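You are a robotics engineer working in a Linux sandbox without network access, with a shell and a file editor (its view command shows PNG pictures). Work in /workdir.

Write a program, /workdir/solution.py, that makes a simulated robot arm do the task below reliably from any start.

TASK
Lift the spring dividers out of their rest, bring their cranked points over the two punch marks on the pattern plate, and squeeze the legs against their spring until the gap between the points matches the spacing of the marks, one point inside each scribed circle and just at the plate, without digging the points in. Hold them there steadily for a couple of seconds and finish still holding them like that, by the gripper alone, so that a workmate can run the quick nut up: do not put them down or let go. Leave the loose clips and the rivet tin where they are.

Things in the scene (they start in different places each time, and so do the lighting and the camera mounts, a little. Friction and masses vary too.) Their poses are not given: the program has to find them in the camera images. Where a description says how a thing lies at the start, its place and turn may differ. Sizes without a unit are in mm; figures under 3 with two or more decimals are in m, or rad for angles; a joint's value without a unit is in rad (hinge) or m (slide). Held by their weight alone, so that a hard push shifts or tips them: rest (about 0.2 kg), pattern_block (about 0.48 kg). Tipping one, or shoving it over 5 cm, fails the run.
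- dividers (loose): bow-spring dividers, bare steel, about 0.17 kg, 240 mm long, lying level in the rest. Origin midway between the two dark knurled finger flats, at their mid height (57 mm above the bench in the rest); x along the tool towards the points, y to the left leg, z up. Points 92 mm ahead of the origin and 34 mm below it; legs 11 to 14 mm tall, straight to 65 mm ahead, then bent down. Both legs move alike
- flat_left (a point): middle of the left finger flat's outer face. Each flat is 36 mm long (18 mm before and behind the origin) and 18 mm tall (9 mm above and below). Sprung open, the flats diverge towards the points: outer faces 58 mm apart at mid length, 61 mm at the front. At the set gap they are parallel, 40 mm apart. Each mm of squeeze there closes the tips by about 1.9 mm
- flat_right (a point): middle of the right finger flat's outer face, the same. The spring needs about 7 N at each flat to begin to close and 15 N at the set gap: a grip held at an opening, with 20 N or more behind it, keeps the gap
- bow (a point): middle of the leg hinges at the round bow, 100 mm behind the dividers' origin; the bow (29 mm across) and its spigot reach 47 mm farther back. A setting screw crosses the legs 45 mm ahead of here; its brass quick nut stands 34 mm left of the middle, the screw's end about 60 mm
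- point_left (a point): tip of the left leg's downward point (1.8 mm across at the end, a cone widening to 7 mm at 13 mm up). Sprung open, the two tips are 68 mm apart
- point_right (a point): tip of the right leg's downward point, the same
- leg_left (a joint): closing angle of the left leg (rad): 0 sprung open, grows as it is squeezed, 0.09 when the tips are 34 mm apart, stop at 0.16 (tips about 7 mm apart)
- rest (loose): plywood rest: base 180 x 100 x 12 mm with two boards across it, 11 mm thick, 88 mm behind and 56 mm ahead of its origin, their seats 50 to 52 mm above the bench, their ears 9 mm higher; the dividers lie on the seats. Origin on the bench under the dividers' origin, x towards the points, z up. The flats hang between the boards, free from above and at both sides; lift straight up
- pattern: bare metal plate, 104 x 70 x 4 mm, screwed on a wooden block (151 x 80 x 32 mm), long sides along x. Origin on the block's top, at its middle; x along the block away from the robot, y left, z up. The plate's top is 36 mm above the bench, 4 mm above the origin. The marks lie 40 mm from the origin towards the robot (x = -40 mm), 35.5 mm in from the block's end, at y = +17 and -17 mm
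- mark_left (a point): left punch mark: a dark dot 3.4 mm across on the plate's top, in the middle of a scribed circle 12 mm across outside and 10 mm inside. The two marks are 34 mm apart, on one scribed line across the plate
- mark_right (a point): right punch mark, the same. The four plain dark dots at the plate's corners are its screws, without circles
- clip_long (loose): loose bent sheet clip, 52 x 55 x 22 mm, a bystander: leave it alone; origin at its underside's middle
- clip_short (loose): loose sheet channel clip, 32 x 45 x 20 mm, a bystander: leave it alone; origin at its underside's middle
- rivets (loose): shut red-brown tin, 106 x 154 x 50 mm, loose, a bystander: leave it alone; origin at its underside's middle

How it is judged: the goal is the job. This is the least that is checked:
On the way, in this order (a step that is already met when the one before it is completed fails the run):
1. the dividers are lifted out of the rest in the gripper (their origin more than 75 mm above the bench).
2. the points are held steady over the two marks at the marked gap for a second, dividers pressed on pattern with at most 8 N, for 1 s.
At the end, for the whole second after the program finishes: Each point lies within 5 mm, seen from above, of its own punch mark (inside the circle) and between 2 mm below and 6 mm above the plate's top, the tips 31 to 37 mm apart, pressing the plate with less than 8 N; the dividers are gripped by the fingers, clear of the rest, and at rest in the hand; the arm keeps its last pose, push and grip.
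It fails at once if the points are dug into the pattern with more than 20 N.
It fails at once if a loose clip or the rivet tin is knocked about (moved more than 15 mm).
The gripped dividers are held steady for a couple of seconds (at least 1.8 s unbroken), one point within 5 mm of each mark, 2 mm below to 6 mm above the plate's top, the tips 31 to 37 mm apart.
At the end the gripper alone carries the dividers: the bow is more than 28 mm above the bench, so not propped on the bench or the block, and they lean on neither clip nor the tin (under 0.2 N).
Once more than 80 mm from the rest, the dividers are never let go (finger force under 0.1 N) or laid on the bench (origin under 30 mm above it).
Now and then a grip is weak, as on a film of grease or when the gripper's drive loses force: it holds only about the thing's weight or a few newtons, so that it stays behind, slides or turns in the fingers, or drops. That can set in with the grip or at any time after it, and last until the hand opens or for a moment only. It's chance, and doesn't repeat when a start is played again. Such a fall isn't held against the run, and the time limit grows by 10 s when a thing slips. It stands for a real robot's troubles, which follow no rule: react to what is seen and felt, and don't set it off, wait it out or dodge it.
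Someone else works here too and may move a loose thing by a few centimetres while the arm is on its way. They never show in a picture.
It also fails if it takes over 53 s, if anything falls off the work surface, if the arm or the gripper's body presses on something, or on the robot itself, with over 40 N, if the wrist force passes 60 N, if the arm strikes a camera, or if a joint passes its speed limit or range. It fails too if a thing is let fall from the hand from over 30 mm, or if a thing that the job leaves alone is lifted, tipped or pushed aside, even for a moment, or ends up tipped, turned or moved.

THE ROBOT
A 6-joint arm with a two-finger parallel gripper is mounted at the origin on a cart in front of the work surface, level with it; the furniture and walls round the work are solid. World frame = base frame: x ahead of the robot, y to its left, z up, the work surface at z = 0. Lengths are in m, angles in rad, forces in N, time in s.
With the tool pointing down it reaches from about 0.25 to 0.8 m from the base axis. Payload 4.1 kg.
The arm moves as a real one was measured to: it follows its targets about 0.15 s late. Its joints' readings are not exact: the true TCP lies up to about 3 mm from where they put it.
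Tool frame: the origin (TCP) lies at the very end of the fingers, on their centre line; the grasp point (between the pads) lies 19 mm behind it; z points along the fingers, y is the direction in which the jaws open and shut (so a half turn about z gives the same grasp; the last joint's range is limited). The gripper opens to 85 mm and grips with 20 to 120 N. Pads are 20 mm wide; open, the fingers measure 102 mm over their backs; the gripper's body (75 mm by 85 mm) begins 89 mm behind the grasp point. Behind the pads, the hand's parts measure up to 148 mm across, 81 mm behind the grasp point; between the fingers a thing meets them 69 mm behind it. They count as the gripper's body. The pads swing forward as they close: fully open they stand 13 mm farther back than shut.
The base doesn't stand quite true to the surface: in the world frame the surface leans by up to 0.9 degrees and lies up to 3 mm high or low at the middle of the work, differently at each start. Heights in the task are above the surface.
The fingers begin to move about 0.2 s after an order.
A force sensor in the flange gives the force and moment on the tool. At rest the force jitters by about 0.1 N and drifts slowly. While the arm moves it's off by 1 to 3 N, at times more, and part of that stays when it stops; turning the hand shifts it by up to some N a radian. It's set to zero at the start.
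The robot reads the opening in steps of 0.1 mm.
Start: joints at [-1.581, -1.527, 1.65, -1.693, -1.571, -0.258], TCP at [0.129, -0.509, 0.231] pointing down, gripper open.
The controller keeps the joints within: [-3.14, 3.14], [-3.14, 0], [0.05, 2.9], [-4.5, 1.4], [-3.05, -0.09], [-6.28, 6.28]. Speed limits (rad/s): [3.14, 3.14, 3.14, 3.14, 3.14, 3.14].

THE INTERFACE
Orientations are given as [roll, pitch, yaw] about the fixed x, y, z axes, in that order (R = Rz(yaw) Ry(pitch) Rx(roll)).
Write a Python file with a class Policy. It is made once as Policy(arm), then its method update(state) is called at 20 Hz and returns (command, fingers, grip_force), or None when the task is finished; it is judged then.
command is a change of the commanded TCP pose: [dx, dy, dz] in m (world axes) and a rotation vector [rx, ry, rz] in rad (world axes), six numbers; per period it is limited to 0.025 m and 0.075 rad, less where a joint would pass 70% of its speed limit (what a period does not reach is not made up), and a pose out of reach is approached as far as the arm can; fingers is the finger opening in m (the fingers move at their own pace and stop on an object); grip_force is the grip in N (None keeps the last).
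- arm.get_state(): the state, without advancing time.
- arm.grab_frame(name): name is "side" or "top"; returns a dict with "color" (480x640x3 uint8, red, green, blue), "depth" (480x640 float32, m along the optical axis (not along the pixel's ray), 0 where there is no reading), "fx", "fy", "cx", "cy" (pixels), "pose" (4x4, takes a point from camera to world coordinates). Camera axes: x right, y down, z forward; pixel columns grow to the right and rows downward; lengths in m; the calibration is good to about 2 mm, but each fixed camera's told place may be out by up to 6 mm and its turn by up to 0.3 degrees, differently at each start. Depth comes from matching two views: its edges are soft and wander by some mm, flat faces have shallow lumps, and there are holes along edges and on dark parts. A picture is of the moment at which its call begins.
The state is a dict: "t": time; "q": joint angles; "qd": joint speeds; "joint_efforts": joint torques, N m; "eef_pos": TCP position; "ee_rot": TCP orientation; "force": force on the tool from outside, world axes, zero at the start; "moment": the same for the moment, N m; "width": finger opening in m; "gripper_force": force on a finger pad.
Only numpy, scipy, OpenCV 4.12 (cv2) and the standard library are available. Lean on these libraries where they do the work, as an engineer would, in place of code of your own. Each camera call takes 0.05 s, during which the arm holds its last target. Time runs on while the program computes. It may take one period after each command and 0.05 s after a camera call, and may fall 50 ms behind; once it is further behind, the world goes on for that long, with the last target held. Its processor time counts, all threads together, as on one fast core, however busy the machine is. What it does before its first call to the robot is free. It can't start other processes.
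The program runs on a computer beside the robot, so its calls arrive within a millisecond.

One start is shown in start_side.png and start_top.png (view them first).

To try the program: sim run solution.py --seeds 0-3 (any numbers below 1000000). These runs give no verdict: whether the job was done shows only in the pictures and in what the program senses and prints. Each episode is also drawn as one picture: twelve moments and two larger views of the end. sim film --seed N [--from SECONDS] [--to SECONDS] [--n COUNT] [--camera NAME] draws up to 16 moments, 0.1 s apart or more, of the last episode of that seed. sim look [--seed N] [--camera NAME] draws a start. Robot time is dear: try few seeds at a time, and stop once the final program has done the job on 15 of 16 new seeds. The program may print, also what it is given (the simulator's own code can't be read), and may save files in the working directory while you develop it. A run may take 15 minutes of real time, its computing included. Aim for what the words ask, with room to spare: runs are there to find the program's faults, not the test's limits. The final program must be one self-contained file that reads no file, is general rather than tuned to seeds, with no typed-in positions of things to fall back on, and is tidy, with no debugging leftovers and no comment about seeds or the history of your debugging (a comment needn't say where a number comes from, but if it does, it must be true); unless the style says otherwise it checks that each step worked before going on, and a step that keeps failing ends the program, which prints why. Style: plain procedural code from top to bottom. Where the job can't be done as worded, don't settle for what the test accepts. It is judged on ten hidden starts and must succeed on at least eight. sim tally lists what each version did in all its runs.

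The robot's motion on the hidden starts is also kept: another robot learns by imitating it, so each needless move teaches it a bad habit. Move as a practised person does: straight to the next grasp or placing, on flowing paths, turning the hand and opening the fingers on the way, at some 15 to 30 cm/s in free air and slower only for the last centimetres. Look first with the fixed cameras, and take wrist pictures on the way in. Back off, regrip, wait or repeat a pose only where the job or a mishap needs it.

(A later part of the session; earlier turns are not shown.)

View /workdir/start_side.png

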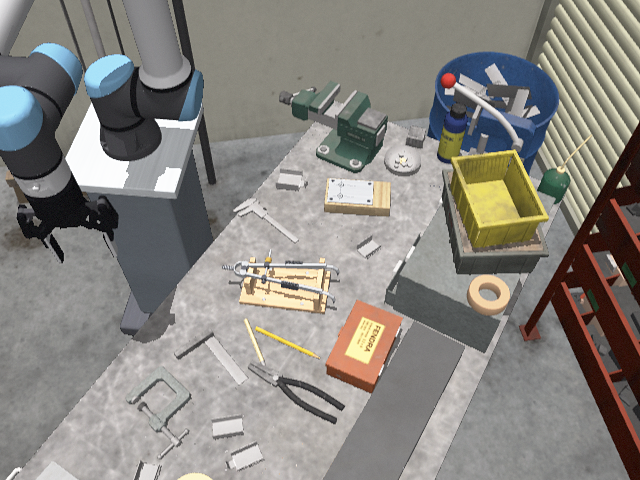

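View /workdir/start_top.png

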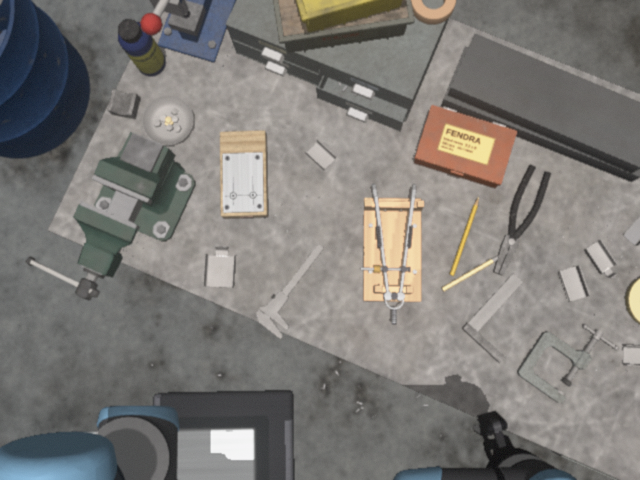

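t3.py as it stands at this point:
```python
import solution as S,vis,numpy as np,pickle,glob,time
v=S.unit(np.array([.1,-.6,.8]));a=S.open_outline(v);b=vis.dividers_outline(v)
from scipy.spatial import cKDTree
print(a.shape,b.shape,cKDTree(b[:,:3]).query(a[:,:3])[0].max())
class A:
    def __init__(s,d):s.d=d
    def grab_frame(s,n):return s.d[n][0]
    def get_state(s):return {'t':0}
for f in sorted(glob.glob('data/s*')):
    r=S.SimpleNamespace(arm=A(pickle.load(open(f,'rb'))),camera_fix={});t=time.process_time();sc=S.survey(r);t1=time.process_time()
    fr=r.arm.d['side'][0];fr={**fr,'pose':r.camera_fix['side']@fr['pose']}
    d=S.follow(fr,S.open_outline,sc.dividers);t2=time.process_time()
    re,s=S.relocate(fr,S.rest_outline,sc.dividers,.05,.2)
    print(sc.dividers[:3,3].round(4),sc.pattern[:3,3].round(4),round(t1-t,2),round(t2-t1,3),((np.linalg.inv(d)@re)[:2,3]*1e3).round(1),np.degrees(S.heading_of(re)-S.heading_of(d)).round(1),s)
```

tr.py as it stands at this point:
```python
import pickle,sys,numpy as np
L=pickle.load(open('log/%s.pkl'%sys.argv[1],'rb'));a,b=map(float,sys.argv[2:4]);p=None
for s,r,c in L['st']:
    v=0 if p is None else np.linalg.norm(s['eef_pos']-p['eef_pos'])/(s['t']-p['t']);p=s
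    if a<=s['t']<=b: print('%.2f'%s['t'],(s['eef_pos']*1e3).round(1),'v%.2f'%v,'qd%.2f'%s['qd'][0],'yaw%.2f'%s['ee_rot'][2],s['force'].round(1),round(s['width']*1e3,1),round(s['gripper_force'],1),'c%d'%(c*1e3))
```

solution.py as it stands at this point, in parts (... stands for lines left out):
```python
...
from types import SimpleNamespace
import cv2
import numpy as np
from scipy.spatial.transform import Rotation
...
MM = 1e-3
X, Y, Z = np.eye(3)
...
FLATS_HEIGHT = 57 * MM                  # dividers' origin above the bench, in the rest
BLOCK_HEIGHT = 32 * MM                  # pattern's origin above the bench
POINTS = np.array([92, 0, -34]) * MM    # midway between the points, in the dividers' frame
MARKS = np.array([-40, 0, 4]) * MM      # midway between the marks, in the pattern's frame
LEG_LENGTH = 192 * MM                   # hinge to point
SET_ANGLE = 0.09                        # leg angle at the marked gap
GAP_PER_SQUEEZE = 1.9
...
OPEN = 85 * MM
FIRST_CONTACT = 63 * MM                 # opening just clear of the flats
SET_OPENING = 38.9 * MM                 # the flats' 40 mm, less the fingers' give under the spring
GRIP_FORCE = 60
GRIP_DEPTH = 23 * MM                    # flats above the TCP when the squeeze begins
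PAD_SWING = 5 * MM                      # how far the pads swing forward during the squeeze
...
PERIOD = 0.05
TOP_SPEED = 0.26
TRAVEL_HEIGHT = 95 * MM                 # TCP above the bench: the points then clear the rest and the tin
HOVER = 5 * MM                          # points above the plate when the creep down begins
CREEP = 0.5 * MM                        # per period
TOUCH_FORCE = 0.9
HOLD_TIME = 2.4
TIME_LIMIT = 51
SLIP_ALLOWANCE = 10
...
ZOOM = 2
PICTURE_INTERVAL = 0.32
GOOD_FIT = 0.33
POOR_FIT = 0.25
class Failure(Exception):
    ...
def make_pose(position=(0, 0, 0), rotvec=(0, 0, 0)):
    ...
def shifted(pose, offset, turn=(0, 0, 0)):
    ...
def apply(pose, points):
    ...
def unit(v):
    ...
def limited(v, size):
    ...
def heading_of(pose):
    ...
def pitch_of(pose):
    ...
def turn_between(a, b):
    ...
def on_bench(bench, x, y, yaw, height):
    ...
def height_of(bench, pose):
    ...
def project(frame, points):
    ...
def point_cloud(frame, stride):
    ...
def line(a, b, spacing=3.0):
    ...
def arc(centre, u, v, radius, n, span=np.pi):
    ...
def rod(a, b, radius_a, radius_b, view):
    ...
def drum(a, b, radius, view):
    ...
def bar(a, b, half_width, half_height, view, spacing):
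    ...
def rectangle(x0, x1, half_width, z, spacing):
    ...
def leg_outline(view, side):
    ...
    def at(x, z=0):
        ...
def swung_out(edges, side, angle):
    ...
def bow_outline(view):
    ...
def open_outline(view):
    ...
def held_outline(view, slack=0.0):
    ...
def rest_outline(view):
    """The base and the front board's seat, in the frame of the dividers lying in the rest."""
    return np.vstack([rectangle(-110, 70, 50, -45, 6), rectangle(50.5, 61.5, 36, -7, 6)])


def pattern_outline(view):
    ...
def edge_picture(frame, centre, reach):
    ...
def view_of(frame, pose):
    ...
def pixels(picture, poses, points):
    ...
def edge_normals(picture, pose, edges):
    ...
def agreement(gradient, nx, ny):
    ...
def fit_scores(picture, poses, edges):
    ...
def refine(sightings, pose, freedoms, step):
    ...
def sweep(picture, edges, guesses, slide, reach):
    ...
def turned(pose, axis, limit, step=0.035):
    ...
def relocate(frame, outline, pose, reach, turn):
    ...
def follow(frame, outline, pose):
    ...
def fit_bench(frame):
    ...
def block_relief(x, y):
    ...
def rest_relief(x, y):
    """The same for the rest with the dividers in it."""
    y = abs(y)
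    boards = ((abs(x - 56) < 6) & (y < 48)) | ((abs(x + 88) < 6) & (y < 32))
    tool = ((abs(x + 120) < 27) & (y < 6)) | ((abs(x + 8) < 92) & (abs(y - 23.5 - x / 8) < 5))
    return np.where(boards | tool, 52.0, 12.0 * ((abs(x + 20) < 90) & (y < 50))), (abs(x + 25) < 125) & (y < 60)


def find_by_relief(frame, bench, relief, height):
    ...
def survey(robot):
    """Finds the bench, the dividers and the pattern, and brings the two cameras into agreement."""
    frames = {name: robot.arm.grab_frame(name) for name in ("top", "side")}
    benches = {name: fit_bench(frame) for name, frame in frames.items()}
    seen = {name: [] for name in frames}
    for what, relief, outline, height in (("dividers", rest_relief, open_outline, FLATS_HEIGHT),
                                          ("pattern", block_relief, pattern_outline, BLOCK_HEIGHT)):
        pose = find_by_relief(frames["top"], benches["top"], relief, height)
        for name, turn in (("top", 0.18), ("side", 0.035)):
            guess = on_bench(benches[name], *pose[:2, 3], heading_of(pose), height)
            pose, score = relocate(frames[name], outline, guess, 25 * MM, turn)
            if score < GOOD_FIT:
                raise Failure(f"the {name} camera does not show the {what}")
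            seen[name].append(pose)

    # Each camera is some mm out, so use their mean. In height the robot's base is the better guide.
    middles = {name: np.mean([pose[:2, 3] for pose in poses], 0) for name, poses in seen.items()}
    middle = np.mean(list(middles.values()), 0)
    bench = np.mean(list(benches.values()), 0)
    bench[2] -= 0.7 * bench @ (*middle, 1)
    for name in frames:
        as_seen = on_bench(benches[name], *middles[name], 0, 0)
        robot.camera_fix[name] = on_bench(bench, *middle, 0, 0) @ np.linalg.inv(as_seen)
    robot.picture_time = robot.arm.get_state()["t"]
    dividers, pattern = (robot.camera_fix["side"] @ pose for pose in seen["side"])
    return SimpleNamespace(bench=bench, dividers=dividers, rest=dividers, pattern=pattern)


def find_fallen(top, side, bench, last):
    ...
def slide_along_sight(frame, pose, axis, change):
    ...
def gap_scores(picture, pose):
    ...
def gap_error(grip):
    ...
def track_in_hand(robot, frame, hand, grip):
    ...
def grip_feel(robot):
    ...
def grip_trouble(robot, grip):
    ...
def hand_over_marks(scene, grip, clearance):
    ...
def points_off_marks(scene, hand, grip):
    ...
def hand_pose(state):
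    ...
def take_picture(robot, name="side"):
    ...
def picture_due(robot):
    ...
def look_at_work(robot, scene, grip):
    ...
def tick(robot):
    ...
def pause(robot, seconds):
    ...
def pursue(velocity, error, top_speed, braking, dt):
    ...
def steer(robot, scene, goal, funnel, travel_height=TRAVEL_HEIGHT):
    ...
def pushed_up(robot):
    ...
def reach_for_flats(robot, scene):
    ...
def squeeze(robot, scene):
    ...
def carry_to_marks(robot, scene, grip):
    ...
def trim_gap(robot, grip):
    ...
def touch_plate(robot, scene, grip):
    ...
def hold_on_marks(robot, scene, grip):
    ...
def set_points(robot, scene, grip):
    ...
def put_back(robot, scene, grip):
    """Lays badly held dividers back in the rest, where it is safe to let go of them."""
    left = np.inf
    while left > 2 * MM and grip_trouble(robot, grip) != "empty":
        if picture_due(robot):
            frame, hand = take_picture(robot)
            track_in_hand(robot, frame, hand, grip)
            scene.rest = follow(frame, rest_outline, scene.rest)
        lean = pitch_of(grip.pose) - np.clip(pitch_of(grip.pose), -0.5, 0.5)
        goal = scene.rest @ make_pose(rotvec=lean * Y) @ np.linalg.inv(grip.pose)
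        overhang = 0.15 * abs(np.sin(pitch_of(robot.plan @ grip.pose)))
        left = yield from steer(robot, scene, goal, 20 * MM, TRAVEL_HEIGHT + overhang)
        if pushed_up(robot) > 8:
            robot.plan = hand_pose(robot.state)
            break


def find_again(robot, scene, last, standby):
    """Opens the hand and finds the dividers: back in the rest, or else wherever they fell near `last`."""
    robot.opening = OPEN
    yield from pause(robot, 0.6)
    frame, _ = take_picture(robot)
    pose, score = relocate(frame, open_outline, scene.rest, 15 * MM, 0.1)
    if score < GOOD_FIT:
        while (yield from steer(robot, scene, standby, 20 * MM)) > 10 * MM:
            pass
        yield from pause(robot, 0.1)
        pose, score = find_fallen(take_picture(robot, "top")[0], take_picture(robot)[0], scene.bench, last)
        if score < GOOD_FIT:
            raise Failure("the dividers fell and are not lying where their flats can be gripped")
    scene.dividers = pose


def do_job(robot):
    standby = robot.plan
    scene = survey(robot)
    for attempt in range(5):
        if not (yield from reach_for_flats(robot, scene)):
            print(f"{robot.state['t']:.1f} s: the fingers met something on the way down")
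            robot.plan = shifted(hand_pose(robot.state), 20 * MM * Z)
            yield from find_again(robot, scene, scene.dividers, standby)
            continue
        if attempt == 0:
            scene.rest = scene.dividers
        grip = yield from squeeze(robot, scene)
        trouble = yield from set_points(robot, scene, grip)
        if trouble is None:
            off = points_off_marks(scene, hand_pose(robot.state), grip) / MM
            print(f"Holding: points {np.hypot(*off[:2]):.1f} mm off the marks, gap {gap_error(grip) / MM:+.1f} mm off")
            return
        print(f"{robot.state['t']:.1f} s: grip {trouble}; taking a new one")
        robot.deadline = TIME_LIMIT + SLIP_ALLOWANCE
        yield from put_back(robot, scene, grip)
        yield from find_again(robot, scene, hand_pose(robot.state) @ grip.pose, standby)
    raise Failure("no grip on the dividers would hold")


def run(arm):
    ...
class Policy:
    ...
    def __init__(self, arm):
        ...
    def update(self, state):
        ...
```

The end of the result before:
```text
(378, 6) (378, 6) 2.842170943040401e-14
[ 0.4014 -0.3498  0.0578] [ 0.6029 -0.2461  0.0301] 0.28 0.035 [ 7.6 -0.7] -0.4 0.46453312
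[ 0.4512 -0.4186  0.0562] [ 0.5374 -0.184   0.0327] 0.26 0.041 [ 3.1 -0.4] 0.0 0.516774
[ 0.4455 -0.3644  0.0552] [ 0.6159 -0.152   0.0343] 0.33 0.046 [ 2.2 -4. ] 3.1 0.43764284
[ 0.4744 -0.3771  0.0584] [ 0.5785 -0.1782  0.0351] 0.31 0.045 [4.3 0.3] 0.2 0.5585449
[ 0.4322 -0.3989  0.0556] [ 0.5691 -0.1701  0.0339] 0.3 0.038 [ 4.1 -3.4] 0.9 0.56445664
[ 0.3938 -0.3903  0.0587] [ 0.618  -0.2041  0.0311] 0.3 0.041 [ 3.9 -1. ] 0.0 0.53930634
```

```bash
cd /workdir; python3 - <<'E'
s=open('/workdir/solution.py').read()
s=s.replace('''    """The base and the front board's seat, in the frame of the dividers lying in the rest."""
    return np.vstack([rectangle(-110, 70, 50, -45, 6), rectangle(50.5, 61.5, 36, -7, 6)])''','''    """The top of the rest's base, in the frame of the dividers lying in the rest."""
    return rectangle(-106, 74, 50, -45, 4)''').replace("abs(x + 20) < 90","abs(x + 16) < 90")
open('/workdir/solution.py','w').write(s)
E
OMP_NUM_THREADS=1 python3 t3.py; cat solution.py hook.py > dbg.py; sim run dbg.py --seeds 4-11 | grep -v drawn
```

```text
(378, 6) (378, 6) 2.842170943040401e-14
[ 0.4014 -0.3498  0.0578] [ 0.6029 -0.2461  0.0301] 0.35 0.052 [ 1.1 -4.6] 0.5 0.60929203
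[ 0.4512 -0.4186  0.0562] [ 0.5374 -0.184   0.0327] 0.32 0.043 [-0.2  0.3] 0.5 0.6905034
[ 0.4455 -0.3644  0.0552] [ 0.6159 -0.152   0.0343] 0.32 0.039 [ 0.5 -5.6] 0.2 0.61311424
[ 0.4744 -0.3771  0.0584] [ 0.5785 -0.1782  0.0351] 0.3 0.047 [0.2 0.2] 0.5 0.78249836
[ 0.4322 -0.3989  0.0556] [ 0.5691 -0.1701  0.0339] 0.33 0.044 [-0.  0.] 0.1 0.6988557
[ 0.3938 -0.3903  0.0587] [ 0.618  -0.2041  0.0311] 0.35 0.05 [ 0.4 -0.6] 0.2 0.6521111
seed 4: ran (9.52 s, 0.12 s of it while the program computed)
  peaks (forces smoothed over 0.04 s; joint_speed as a share of its limit): {'wrist_N': 4.19, 'joint_speed': 0.26}
  printed:
    slide [0. 0. 1.] 1.5
    Holding: points 1.7 mm off the marks, gap +0.2 mm off
    minscore 0.4 inhand [(7.88, -0.6, -5.3, 19.5, 0.6, 0.46, True, 39.2)]
    r_0.3067
seed 5: ran (9.57 s, 0.12 s of it while the program computed)
  peaks (forces smoothed over 0.04 s; joint_speed as a share of its limit): {'wrist_N': 4.2, 'joint_speed': 0.26}
  printed:
    slide [0. 0. 1.] 1.3
    Holding: points 1.5 mm off the marks, gap +0.3 mm off
    minscore 0.41 inhand [(7.92, -1.7, -4.0, 19.4, 0.3, 0.44, True, 39.2)]
    r_0.2696
seed 6: ran (9.61 s, 0.16 s of it while the program computed)
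  peaks (forces smoothed over 0.04 s; joint_speed as a share of its limit): {'wrist_N': 3.03, 'joint_speed': 0.27}
  printed:
    slide [0. 0. 1.] -0.9
    Holding: points 1.2 mm off the marks, gap -0.4 mm off
    minscore 0.45 inhand [(7.96, -0.8, -0.0, 17.1, -0.6, 0.49, True, 39.2)]
    r_0.2918
seed 7: ran (9.67 s, 0.17 s of it while the program computed)
  peaks (forces smoothed over 0.04 s; joint_speed as a share of its limit): {'wrist_N': 3.35, 'joint_speed': 0.43}
  printed:
    slide [0. 0. 1.] 0.9
    Holding: points 1.1 mm off the marks, gap -0.1 mm off
    minscore 0.45 inhand [(8.02, -0.9, -2.4, 18.9, -0.4, 0.46, True, 39.2)]
    r_0.2844
seed 8: ran (9.71 s, 0.16 s of it while the program computed)
  peaks (forces smoothed over 0.04 s; joint_speed as a share of its limit): {'wrist_N': 3.67, 'joint_speed': 0.27}; upsets: ['pattern_block was moved 16 mm at 4.1 s']
  printed:
    slide [0. 0. 1.] -0.5
    Holding: points 0.8 mm off the marks, gap +0.6 mm off
    minscore 0.48 inhand [(8.06, -1.5, -4.6, 17.5, -1.0, 0.53, True, 39.2)]
    r_0.2753
seed 9: ran (9.54 s, 0.14 s of it while the program computed)
  peaks (forces smoothed over 0.04 s; joint_speed as a share of its limit): {'wrist_N': 3.83, 'joint_speed': 0.38}; upsets: ['pattern_block was moved 22 mm at 4.0 s']
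  printed:
    slide [0. 0. 1.] -0.5
    Holding: points 0.5 mm off the marks, gap +0.2 mm off
    minscore 0.47 inhand [(7.89, -2.2, 1.4, 17.5, -1.0, 0.53, True, 39.2)]
    r_0.2807
seed 10: ran (9.58 s, 0.13 s of it while the program computed)
  peaks (forces smoothed over 0.04 s; joint_speed as a share of its limit): {'wrist_N': 4.4, 'joint_speed': 0.27}
  printed:
    slide [0. 0. 1.] 0.1
    Holding: points 1.3 mm off the marks, gap -0.7 mm off
    minscore 0.33 inhand [(7.93, -0.0, 0.8, 18.1, -2.0, 0.33, True, 39.2)]
    r_0.2960
seed 11: ran (9.58 s, 0.18 s of it while the program computed)
  peaks (forces smoothed over 0.04 s; joint_speed as a share of its limit): {'wrist_N': 4.38, 'joint_speed': 0.25}
  printed:
    slide [0. 0. 1.] 1.1
    Holding: points 1.1 mm off the marks, gap -0.0 mm off
    minscore 0.46 inhand [(7.93, -1.3, -5.4, 19.2, 0.5, 0.48, True, 39.2)]
    r_0.2622
8 run
```

```bash
cd /workdir; python3 - <<'E'
s=open('/workdir/solution.py').read()
s=s.replace('''    """The top of the rest's base, in the frame of the dividers lying in the rest."""
    return rectangle(-106, 74, 50, -45, 4)''','''    """The rest's base, in the frame of the dividers lying in the rest."""
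    near = 50 * np.sign(view[1])
    return np.vstack([rectangle(-106, 74, 50, -45, 4), line((-106, near, -57), (74, near, -57), 4)])''')
s=s.replace('''            scene.rest = follow(frame, rest_outline, scene.rest)
''','''            rest = follow(frame, rest_outline, scene.rest)
            if np.linalg.norm((rest - scene.rest)[:2, 3]) > 10 * MM:
                scene.rest = rest
''')
s=s.replace('''        if attempt == 0:
            scene.rest = scene.dividers
        grip = yield from squeeze(robot, scene)
''','''        grip = yield from squeeze(robot, scene)
        if scene.rest is None:
            scene.rest = hand_pose(robot.state) @ grip.pose
''').replace("for attempt in range(5)","for _ in range(5)").replace("rest=dividers, pattern","rest=None, pattern")
s=s.replace('''            yield from find_again(robot, scene, scene.dividers, standby)
            continue''','''            yield from find_again(robot, scene, scene.dividers, scene.dividers, standby)
            continue''').replace("find_again(robot, scene, hand_pose(robot.state) @ grip.pose, standby)","find_again(robot, scene, scene.rest, hand_pose(robot.state) @ grip.pose, standby)")
s=s.replace("def find_again(robot, scene, last, standby):","def find_again(robot, scene, expected, last, standby):").replace("finds the dividers: back in the rest, or else","finds the dividers: where expected, or else").replace("open_outline, scene.rest, 15","open_outline, expected, 15")
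open('/workdir/solution.py','w').write(s)
E
OMP_NUM_THREADS=1 python3 t3.py
cat > t4.py <<'E'
import solution as S,numpy as np,pickle,glob
class A:
    def __init__(s,d):s.d=d
    def grab_frame(s,n):return [x for x in s.d['fr'] if x[0]==n][0][2]
    def get_state(s):return {'t':0}
for f in sorted(glob.glob('log/r_*')):
    L=pickle.load(open(f,'rb'));r=S.SimpleNamespace(arm=A(L),camera_fix={});sc=S.survey(r);o=[];q=[];e=[]
    for n,st,fr in L['fr']:
        if n!='side':continue
        fr={**fr,'pose':r.camera_fix['side']@fr['pose']}
        o.append(S.relocate(fr,S.open_outline,sc.dividers,.055,.21)[1]);q.append(S.relocate(fr,S.pattern_outline,sc.pattern,.055,.21)[1])
        if st['t']>3.6:p,s=S.relocate(fr,S.rest_outline,sc.dividers,.055,.21);e.append(np.linalg.norm((p-sc.dividers)[:2,3])*1e3)
    print(f,' '.join('%d'%(x*100) for x in o),'| pat min %.2f'%min(q),'| rest max %.1f'%max(e))
E
OMP_NUM_THREADS=1 python3 t4.py
cat > mk.py <<'E'
import sys
name,cond,width,dur=sys.argv[1:5]
open(name+'.py','w').write(open('solution.py').read()+open('hook.py').read()+f'''
def inject(s,st):
    r=s.p.update(st)
    if r is None: return r
    d=s.__dict__
    if 'g' not in d and st['gripper_force']>12 and st['width']<.045: s.g=st['t']
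    if 'g' in d and 't0' not in d and st['t']-s.g>={cond}: s.t0=st['t'];print('inject',s.t0)
    if 't0' in d and r[1]>.07: s.end=1
    if 't0' in d and 'end' not in d and st['t']-s.t0<{dur}: r=(r[0],max(r[1],{width}),r[2])
    return r
''')
E
python3 mk.py i_drop 0.6 0.07 0.4; python3 mk.py i_weak 0.7 0.059 99;  python3 mk.py i_stay 0 0.064 0.5; python3 mk.py i_mom 3 0.061 0.25
for p in "i_drop 12" "i_weak 13" "i_stay 14" "i_mom 15"; do set -- $p; sim run $1.py --seeds $2; done
```

```text
(378, 6) (378, 6) 2.842170943040401e-14
[ 0.4014 -0.3498  0.0578] [ 0.6029 -0.2461  0.0301] 0.3 0.041 [0.8 0.3] 0.0 0.6875209
[ 0.4512 -0.4186  0.0562] [ 0.5374 -0.184   0.0327] 0.29 0.035 [-0.2  0.8] 0.4 0.71857876
[ 0.4455 -0.3644  0.0552] [ 0.6159 -0.152   0.0343] 0.27 0.034 [0.  0.3] 0.2 0.5871593
[ 0.4744 -0.3771  0.0584] [ 0.5785 -0.1782  0.0351] 0.27 0.039 [0.3 0.5] 0.6 0.79325974
[ 0.4322 -0.3989  0.0556] [ 0.5691 -0.1701  0.0339] 0.27 0.035 [0.  0.3] 0.1 0.77217335
[ 0.3938 -0.3903  0.0587] [ 0.618  -0.2041  0.0311] 0.27 0.042 [ 0.1 -0.2] 0.2 0.6775147
log/r_0.2622.pkl 70 70 70 69 65 54 30 29 20 15 12 14 14 14 15 14 15 15 | pat min 0.82 | rest max 3.1
log/r_0.2696.pkl 64 64 62 65 60 49 24 27 20 18 17 18 18 17 16 18 18 17 | pat min 0.84 | rest max 0.4
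log/r_0.2736.pkl 62 61 62 60 57 51 43 29 29 15 17 17 18 18 18 18 19 18 18 18 | pat min 0.76 | rest max 0.6
log/r_0.2752.pkl 62 62 62 62 61 56 49 25 24 17 18 18 15 15 16 15 16 15 15 15 | pat min 0.79 | rest max 0.6
log/r_0.2753.pkl 64 63 63 64 61 47 29 32 17 17 18 17 17 18 18 19 17 18 | pat min 0.81 | rest max 1.0
log/r_0.2807.pkl 62 62 62 62 62 59 54 32 27 12 13 10 11 11 11 11 10 11 | pat min 0.86 | rest max 0.8
log/r_0.2844.pkl 64 63 63 64 64 60 34 27 15 19 18 22 18 18 18 18 18 18 | pat min 0.84 | rest max 1.3
log/r_0.2918.pkl 65 65 65 65 62 51 53 34 29 22 17 17 17 13 12 17 16 17 17 | pat min 0.53 | rest max 1.1
log/r_0.2960.pkl 60 61 59 60 50 46 32 32 14 13 13 13 13 13 16 13 13 12 13 | pat min 0.72 | rest max 1.0
log/r_0.3067.pkl 62 62 61 59 50 39 23 21 15 17 18 17 16 17 17 16 17 17 | pat min 0.84 | rest max 0.6
log/r_0.3095.pkl 63 63 63 63 57 54 42 29 24 17 11 11 11 10 12 12 10 11 11 | pat min 0.92 | rest max 0.6
seed 12: stopped at 11.34 s: the force at the wrist passed 60 N (11.34 s, 1.74 s of it while the program computed)
  peaks (forces smoothed over 0.04 s; joint_speed as a share of its limit): {'wrist_N': 63.33, 'joint_speed': 0.35}
  printed:
    inject 3.6583
    4.1 s: grip weak; taking a new one
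seed 12 drawn, picture: /workdir/pics/film_23_12.png
1 run
seed 13: ran (13.64 s, 0.19 s of it while the program computed)
  peaks (forces smoothed over 0.04 s; joint_speed as a share of its limit): {'wrist_N': 4.16, 'joint_speed': 0.27}; upsets: ['pattern_block was moved 32 mm at 3.5 s']
  printed:
    inject 3.5417
    slide [0.2 1.  0. ] -2.5
    4.0 s: grip weak; taking a new one
    slide [0. 0. 1.] 0.6
    Holding: points 1.3 mm off the marks, gap +0.3 mm off
    minscore 0.35 inhand [(11.99, -0.3, -0.0, 18.6, 0.2, 0.38, True, 39.2)]
    r_0.3049
seed 13 drawn, picture: /workdir/pics/film_24_13.png
1 run
seed 14: ran (12.37 s, 0.12 s of it while the program computed)
  peaks (forces smoothed over 0.04 s; joint_speed as a share of its limit): {'wrist_N': 3.89, 'joint_speed': 0.27}
  printed:
    inject 2.8667
    slide [-0.1  1.  -0. ] 6.9
    3.4 s: grip weak; taking a new one
    slide [0. 0. 1.] -0.6
    Holding: points 0.7 mm off the marks, gap -0.2 mm off
    minscore 0.51 inhand [(10.67, -2.2, 1.0, 17.4, -0.6, 0.52, True, 39.2)]
    r_0.2596
seed 14 drawn, picture: /workdir/pics/film_25_14.png
1 run
seed 15: ran (12.55 s, 2.1 s of it while the program computed)
  peaks (forces smoothed over 0.04 s; joint_speed as a share of its limit): {'wrist_N': 3.4, 'joint_speed': 0.27}
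  printed:
    slide [0.3 1.  0. ] -2.5
    slide [0. 0. 1.] -5.8
    5.2 s: the points are not steady on the marks; setting them again
    inject 5.95
    slide [0.3 1.  0. ] 3.4
    slide [0. 0. 1.] -0.8
    6.3 s: the points are not steady on the marks; setting them again
    6.5 s: grip weak; taking a new one
    Stopped: the dividers fell and are not lying where their flats can be gripped
    minscore 0.38 inhand [(6.35, -1.2, 2.9, 11.2, -5.3, 0.38, True, 60.9)]
    r_0.2691
seed 15 drawn, picture: /workdir/pics/film_26_15.png
1 run
```

```bash
cd /workdir; python3 -c "
import pickle
for t in pickle.load(open('log/r_0.2691.pkl','rb'))['tr']:print(t)"; python3 tr.py r_0.2691 2.6 7.5; sim film --seed 12 --from 3.5 --to 11.3 --n 12
```

View /workdir/pics/film_23_12.png

View /workdir/pics/film_26_15.png

```text
(3.0, -2.8, 0.9, 18.0, -1.8, 0.42, True, 39.4)
(3.35, -0.6, -0.9, 18.1, -1.1, 0.43, True, 39.2)
(3.7, -0.1, -2.7, 18.1, -1.5, 0.4, True, 39.2)
(4.05, 0.1, -2.7, 18.1, -0.4, 0.38, True, 39.2)
(4.4, 1.9, -2.7, 21.3, -1.4, 0.38, True, 39.2)
(5.2, 0.6, -1.8, 21.2, -2.1, 0.4, True, 39.2)
(6.35, -1.2, 2.9, 11.2, -5.3, 0.38, True, 60.9)
2.60 [ 426.1 -392.    33. ] v0.01 qd0.00 yaw-0.38 [-2.3 -0.3  0.4] 64.3 0.0 c2
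2.65 [ 426.1 -392.    33.5] v0.01 qd0.00 yaw-0.38 [-2.  -0.   0.1] 60.1 0.0 c2
2.70 [ 426.2 -392.1   34.2] v0.01 qd0.00 yaw-0.38 [-1.7 -0.1 -0.8] 57.2 7.3 c2
2.75 [ 426.2 -392.2   34.8] v0.01 qd-0.00 yaw-0.38 [-2.  -0.2 -0.4] 54.2 8.4 c2
2.80 [ 426.2 -392.2   35.4] v0.01 qd-0.00 yaw-0.38 [-2.1 -0.2 -1.1] 51.4 9.6 c0
2.85 [ 426.2 -392.1   36. ] v0.01 qd-0.00 yaw-0.38 [-1.9 -0.3 -1.3] 48.3 10.8 c1
2.90 [ 426.2 -392.1   36.4] v0.01 qd-0.00 yaw-0.38 [-1.8 -0.1 -1.2] 45.3 12.4 c0
2.95 [ 426.2 -392.2   36.8] v0.01 qd0.00 yaw-0.38 [-1.7 -0.1  0.5] 42.3 14.3 c1
3.00 [ 426.3 -392.2   37.1] v0.01 qd0.00 yaw-0.38 [-1.6  0.2  3.2] 39.4 16.0 c66
3.10 [ 426.3 -392.2   37.3] v0.00 qd-0.00 yaw-0.38 [-1.  -0.8  0.5] 39.2 15.5 c5
3.15 [ 425.9 -391.8   38.5] v0.03 qd-0.00 yaw-0.38 [-2.1 -0.1 -3.4] 39.2 15.5 c2
3.20 [ 425.8 -391.7   42.5] v0.08 qd0.00 yaw-0.38 [-2.1  0.2 -2.7] 39.2 15.5 c3
3.25 [ 425.9 -391.8   48.4] v0.12 qd0.00 yaw-0.38 [-2.2  0.1 -2.8] 39.2 15.5 c2
3.30 [ 426.  -391.5   55.4] v0.14 qd0.01 yaw-0.38 [-1.7 -0.8 -2.4] 39.2 15.5 c3
3.35 [ 425.9 -390.1   62.8] v0.15 qd0.04 yaw-0.37 [-2.2 -1.2 -1.2] 39.2 15.5 c57
3.45 [ 425.6 -383.5   75.1] v0.14 qd0.07 yaw-0.35 [-1.7 -1.7 -0.5] 39.2 15.5 c2
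3.50 [ 424.9 -377.    79.7] v0.16 qd0.17 yaw-0.33 [-1.7 -3.3 -2.9] 39.2 15.5 c2
3.55 [ 424.2 -366.2   84.5] v0.24 qd0.23 yaw-0.32 [-2.8 -0.7 -1.5] 39.2 15.5 c3
3.60 [ 423.4 -353.9   88.2] v0.26 qd0.25 yaw-0.30 [-3.3  0.4 -1.3] 39.2 15.5 c1
3.65 [ 422.5 -341.1   90.9] v0.26 qd0.26 yaw-0.30 [-3.2  0.3 -1.2] 39.2 15.5 c2
3.70 [ 421.6 -328.2   92.7] v0.26 qd0.27 yaw-0.29 [-3.5 -0.2 -0.7] 39.2 15.5 c58
3.80 [ 419.7 -304.6   94.4] v0.24 qd0.21 yaw-0.28 [-2.8 -0.7 -1.9] 39.2 15.5 c2
3.85 [ 418.8 -293.7   94.9] v0.22 qd0.30 yaw-0.28 [-2.7 -2.2 -2.6] 39.2 15.5 c0
3.90 [ 417.7 -279.9   95.1] v0.28 qd0.35 yaw-0.28 [-2.1  0.1 -1.8] 39.2 15.5 c3
3.95 [ 416.6 -265.5   95.3] v0.29 qd0.36 yaw-0.28 [-2.2 -0.7 -1.2] 39.2 15.5 c3
4.00 [ 415.5 -251.5   95.4] v0.28 qd0.36 yaw-0.28 [-2.2 -0.6 -1.5] 39.2 15.5 c2
4.05 [ 414.5 -238.2   95.4] v0.27 qd0.35 yaw-0.28 [-2.2 -0.5 -1.3] 39.2 15.5 c56
4.15 [ 412.6 -215.9   95.4] v0.22 qd0.25 yaw-0.28 [-2.3 -0.4 -0.8] 39.2 15.5 c3
4.20 [ 412.  -206.8   94.4] v0.18 qd0.31 yaw-0.28 [-2.9 -1.  -1. ] 39.2 15.5 c4
4.25 [ 411.2 -196.5   91.7] v0.21 qd0.30 yaw-0.28 [-1.7  0.4 -1.4] 39.2 15.5 c3
4.30 [ 410.5 -187.6   87.9] v0.20 qd0.26 yaw-0.28 [-3.   0.1 -0.4] 39.2 15.5 c4
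4.35 [ 409.9 -180.4   83.5] v0.17 qd0.20 yaw-0.28 [-2.2 -0.2 -0.8] 39.2 15.5 c2
4.40 [ 409.4 -174.9   79. ] v0.14 qd0.16 yaw-0.28 [-1.8 -0.3 -0.5] 39.2 15.5 c56
4.50 [ 408.6 -167.6   71.1] v0.11 qd0.08 yaw-0.28 [-2.  -0.1 -1.4] 39.2 15.5 c1
4.55 [ 408.3 -165.5   67.5] v0.08 qd0.06 yaw-0.28 [-1.5 -0.3 -0.6] 39.2 15.5 c2
4.60 [ 407.5 -163.5   63.2] v0.10 qd0.04 yaw-0.28 [-2.2 -0.3 -1. ] 39.2 15.5 c2
4.65 [ 406.8 -162.1   59.6] v0.08 qd0.02 yaw-0.28 [-2.  -0.  -1.8] 39.2 15.5 c1
4.70 [ 406.4 -161.2   57. ] v0.06 qd0.01 yaw-0.28 [-1.8 -0.1 -1.4] 39.2 15.5 c1
4.75 [ 406.2 -160.7   55.1] v0.04 qd0.01 yaw-0.28 [-1.6  0.2 -1.7] 39.2 15.5 c1
4.80 [ 406.1 -160.5   53.9] v0.02 qd0.00 yaw-0.28 [-1.7  0.2 -1.3] 39.2 15.5 c1
4.85 [ 406.  -160.4   53. ] v0.02 qd0.00 yaw-0.28 [-1.4 -0.2 -1.6] 39.2 15.5 c1
4.90 [ 406.  -160.3   52.3] v0.01 qd0.00 yaw-0.28 [-2.1 -0.3 -0.6] 39.2 15.5 c2
4.95 [ 406.  -160.3   51.7] v0.01 qd0.00 yaw-0.28 [-2.  -0.2 -0.2] 39.2 15.6 c1
5.00 [ 406.  -160.3   51.2] v0.01 qd-0.00 yaw-0.28 [-2.1  0.1  0.4] 39.2 15.6 c1
5.05 [ 406.  -160.3   51. ] v0.00 qd0.00 yaw-0.28 [-2.4 -0.5  0.2] 39.2 15.6 c1
5.10 [ 406.  -160.3   51.2] v0.00 qd0.00 yaw-0.28 [-2.5 -0.1  0.6] 39.2 15.6 c1
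5.15 [ 406.1 -160.3   51.4] v0.00 qd-0.00 yaw-0.28 [-2.4 -0.1  0.3] 39.2 15.6 c1
5.20 [ 406.1 -160.3   51.5] v0.00 qd-0.00 yaw-0.28 [-1.9 -0.2 -0. ] 39.2 15.5 c55
5.30 [ 406.  -160.3   51.7] v0.00 qd-0.00 yaw-0.28 [-1.8  0.1 -0.8] 39.2 15.5 c2
5.35 [ 406.1 -160.9   52.6] v0.02 qd-0.03 yaw-0.28 [-1.7  0.  -1.6] 39.2 15.6 c2
5.40 [ 406.6 -162.2   54.3] v0.05 qd-0.04 yaw-0.28 [-2.  -0.3 -0.9] 39.2 15.5 c0
5.45 [ 407.2 -163.6   55.7] v0.04 qd-0.03 yaw-0.28 [-2.2 -0.1 -0.9] 39.2 15.5 c1
5.50 [ 407.5 -164.5   56.2] v0.02 qd-0.02 yaw-0.28 [-2.3 -0.  -1.2] 39.2 15.5 c2
5.55 [ 407.6 -165.    56.3] v0.01 qd-0.01 yaw-0.28 [-2.2  0.3 -1.2] 39.2 15.5 c1
5.60 [ 407.7 -165.3   56.1] v0.01 qd-0.01 yaw-0.28 [-2.4  0.2 -1.6] 39.2 15.5 c1
5.65 [ 407.7 -165.4   55.7] v0.01 qd-0.00 yaw-0.28 [-2.3  0.2 -1.4] 39.2 15.5 c1
5.70 [ 407.7 -165.5   55.3] v0.01 qd-0.00 yaw-0.28 [-2.3  0.3 -1.3] 39.2 15.5 c1
5.75 [ 407.7 -165.5   54.9] v0.01 qd0.00 yaw-0.28 [-2.6 -0.  -1. ] 39.2 15.5 c0
5.80 [ 407.7 -165.5   54.4] v0.01 qd0.00 yaw-0.28 [-2.4  0.1 -1.4] 39.2 15.5 c1
5.85 [ 407.7 -165.5   53.9] v0.01 qd0.00 yaw-0.28 [-2.8 -0.3 -1.6] 39.2 15.5 c0
5.90 [ 407.7 -165.5   53.4] v0.01 qd0.00 yaw-0.28 [-2.1 -0.1 -1.4] 39.2 15.5 c1
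5.95 [ 407.7 -165.5   52.9] v0.01 qd0.00 yaw-0.28 [-2.4 -0.4 -1.5] 39.2 15.5 c1
6.00 [ 407.7 -165.5   52.4] v0.01 qd-0.00 yaw-0.28 [-2.6  0.2 -0.9] 39.2 15.5 c2
6.05 [ 407.8 -165.5   51.9] v0.01 qd0.00 yaw-0.28 [-2.6  0.3 -0.3] 39.2 15.6 c2
6.10 [ 407.8 -165.5   51.4] v0.01 qd0.00 yaw-0.28 [-2.6 -0.2 -0.3] 39.2 15.6 c1
6.15 [ 407.8 -165.6   51. ] v0.01 qd-0.00 yaw-0.28 [-2.3  0.1  0.5] 39.2 15.6 c1
6.20 [ 407.8 -165.6   50.8] v0.00 qd-0.00 yaw-0.28 [-2.6  0.2  0.1] 45.2 12.5 c2
6.25 [ 407.7 -165.5   50.9] v0.00 qd0.00 yaw-0.28 [-2.2  0.2 -0.4] 52.7 9.2 c0
6.30 [ 407.7 -165.5   51.1] v0.00 qd-0.00 yaw-0.28 [-2.6  0.4  0.6] 59.9 0.2 c1
6.35 [ 407.8 -165.6   51.3] v0.00 qd-0.00 yaw-0.28 [-2.1  0.1  0.8] 60.9 0.0 c88
6.45 [ 407.7 -165.5   51.4] v0.00 qd-0.00 yaw-0.28 [-2.3  1.  -0.1] 55.0 0.0 c3
6.50 [ 407.3 -165.6   52.3] v0.02 qd0.00 yaw-0.28 [-2.3  0.2 -1.1] 47.6 0.0 c2
6.55 [ 406.9 -166.    54.8] v0.05 qd0.00 yaw-0.28 [-2.2 -0.3 -0.9] 40.2 0.0 c2
6.60 [ 406.6 -166.3   58.8] v0.08 qd0.00 yaw-0.28 [-2.1 -0.1 -0.6] 38.9 0.0 c2
6.65 [ 406.4 -166.7   64.3] v0.11 qd-0.01 yaw-0.28 [-2.7 -0.3 -0.2] 38.9 0.0 c1
6.70 [ 406.6 -167.3   69.6] v0.11 qd-0.01 yaw-0.28 [-1.6 -0.6  1.6] 38.9 0.0 c1
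6.75 [ 406.7 -167.7   73. ] v0.07 qd-0.00 yaw-0.28 [-2.2 -0.   0.9] 38.9 0.0 c1
6.80 [ 406.6 -167.8   74.9] v0.04 qd-0.00 yaw-0.28 [-2.4  0.1 -0. ] 38.9 0.0 c1
6.85 [ 406.5 -167.8   75.8] v0.02 qd-0.00 yaw-0.28 [-2.4  0.4  0.2] 44.8 0.0 c1
6.90 [ 406.5 -167.8   76.3] v0.01 qd-0.00 yaw-0.28 [-2.2 -0.2  0.6] 52.3 0.0 c1
6.95 [ 406.4 -167.8   76.5] v0.00 qd-0.00 yaw-0.28 [-2.3  0.   0.4] 59.9 0.0 c1
7.00 [ 406.4 -167.8   76.7] v0.00 qd-0.00 yaw-0.28 [-2.2 -0.1  0.6] 67.3 0.0 c2
7.05 [ 406.4 -167.8   76.7] v0.00 qd-0.00 yaw-0.28 [-2.1 -0.3  0.3] 74.8 0.0 c1
7.10 [ 406.4 -167.8   76.8] v0.00 qd0.00 yaw-0.28 [-2.   0.   0.2] 82.3 0.0 c1
7.15 [ 406.4 -167.8   76.8] v0.00 qd-0.00 yaw-0.28 [-2.1 -0.1  0.1] 84.9 0.0 c2
7.20 [ 406.4 -167.8   76.8] v0.00 qd-0.00 yaw-0.28 [-1.9 -0.5  0. ] 85.0 0.0 c46
7.30 [ 406.3 -167.8   76.9] v0.00 qd-0.02 yaw-0.28 [-1.7  0.4 -0.7] 85.0 0.0 c2
7.35 [ 405.  -169.    78.4] v0.05 qd-0.15 yaw-0.29 [-0.7  1.2 -1.5] 85.0 0.0 c3
7.40 [ 402.5 -172.2   82.5] v0.12 qd-0.24 yaw-0.31 [-1.1  0.6 -1.2] 85.0 0.0 c3
7.45 [ 398.8 -176.9   88.4] v0.17 qd-0.32 yaw-0.34 [-1.2  1.1 -0.2] 85.0 0.0 c3
7.50 [ 394.1 -183.    95.9] v0.21 qd-0.42 yaw-0.38 [-1.3  1.4 -0.9] 85.0 0.0 c2
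picture: /workdir/pics/part_0_12.png
```

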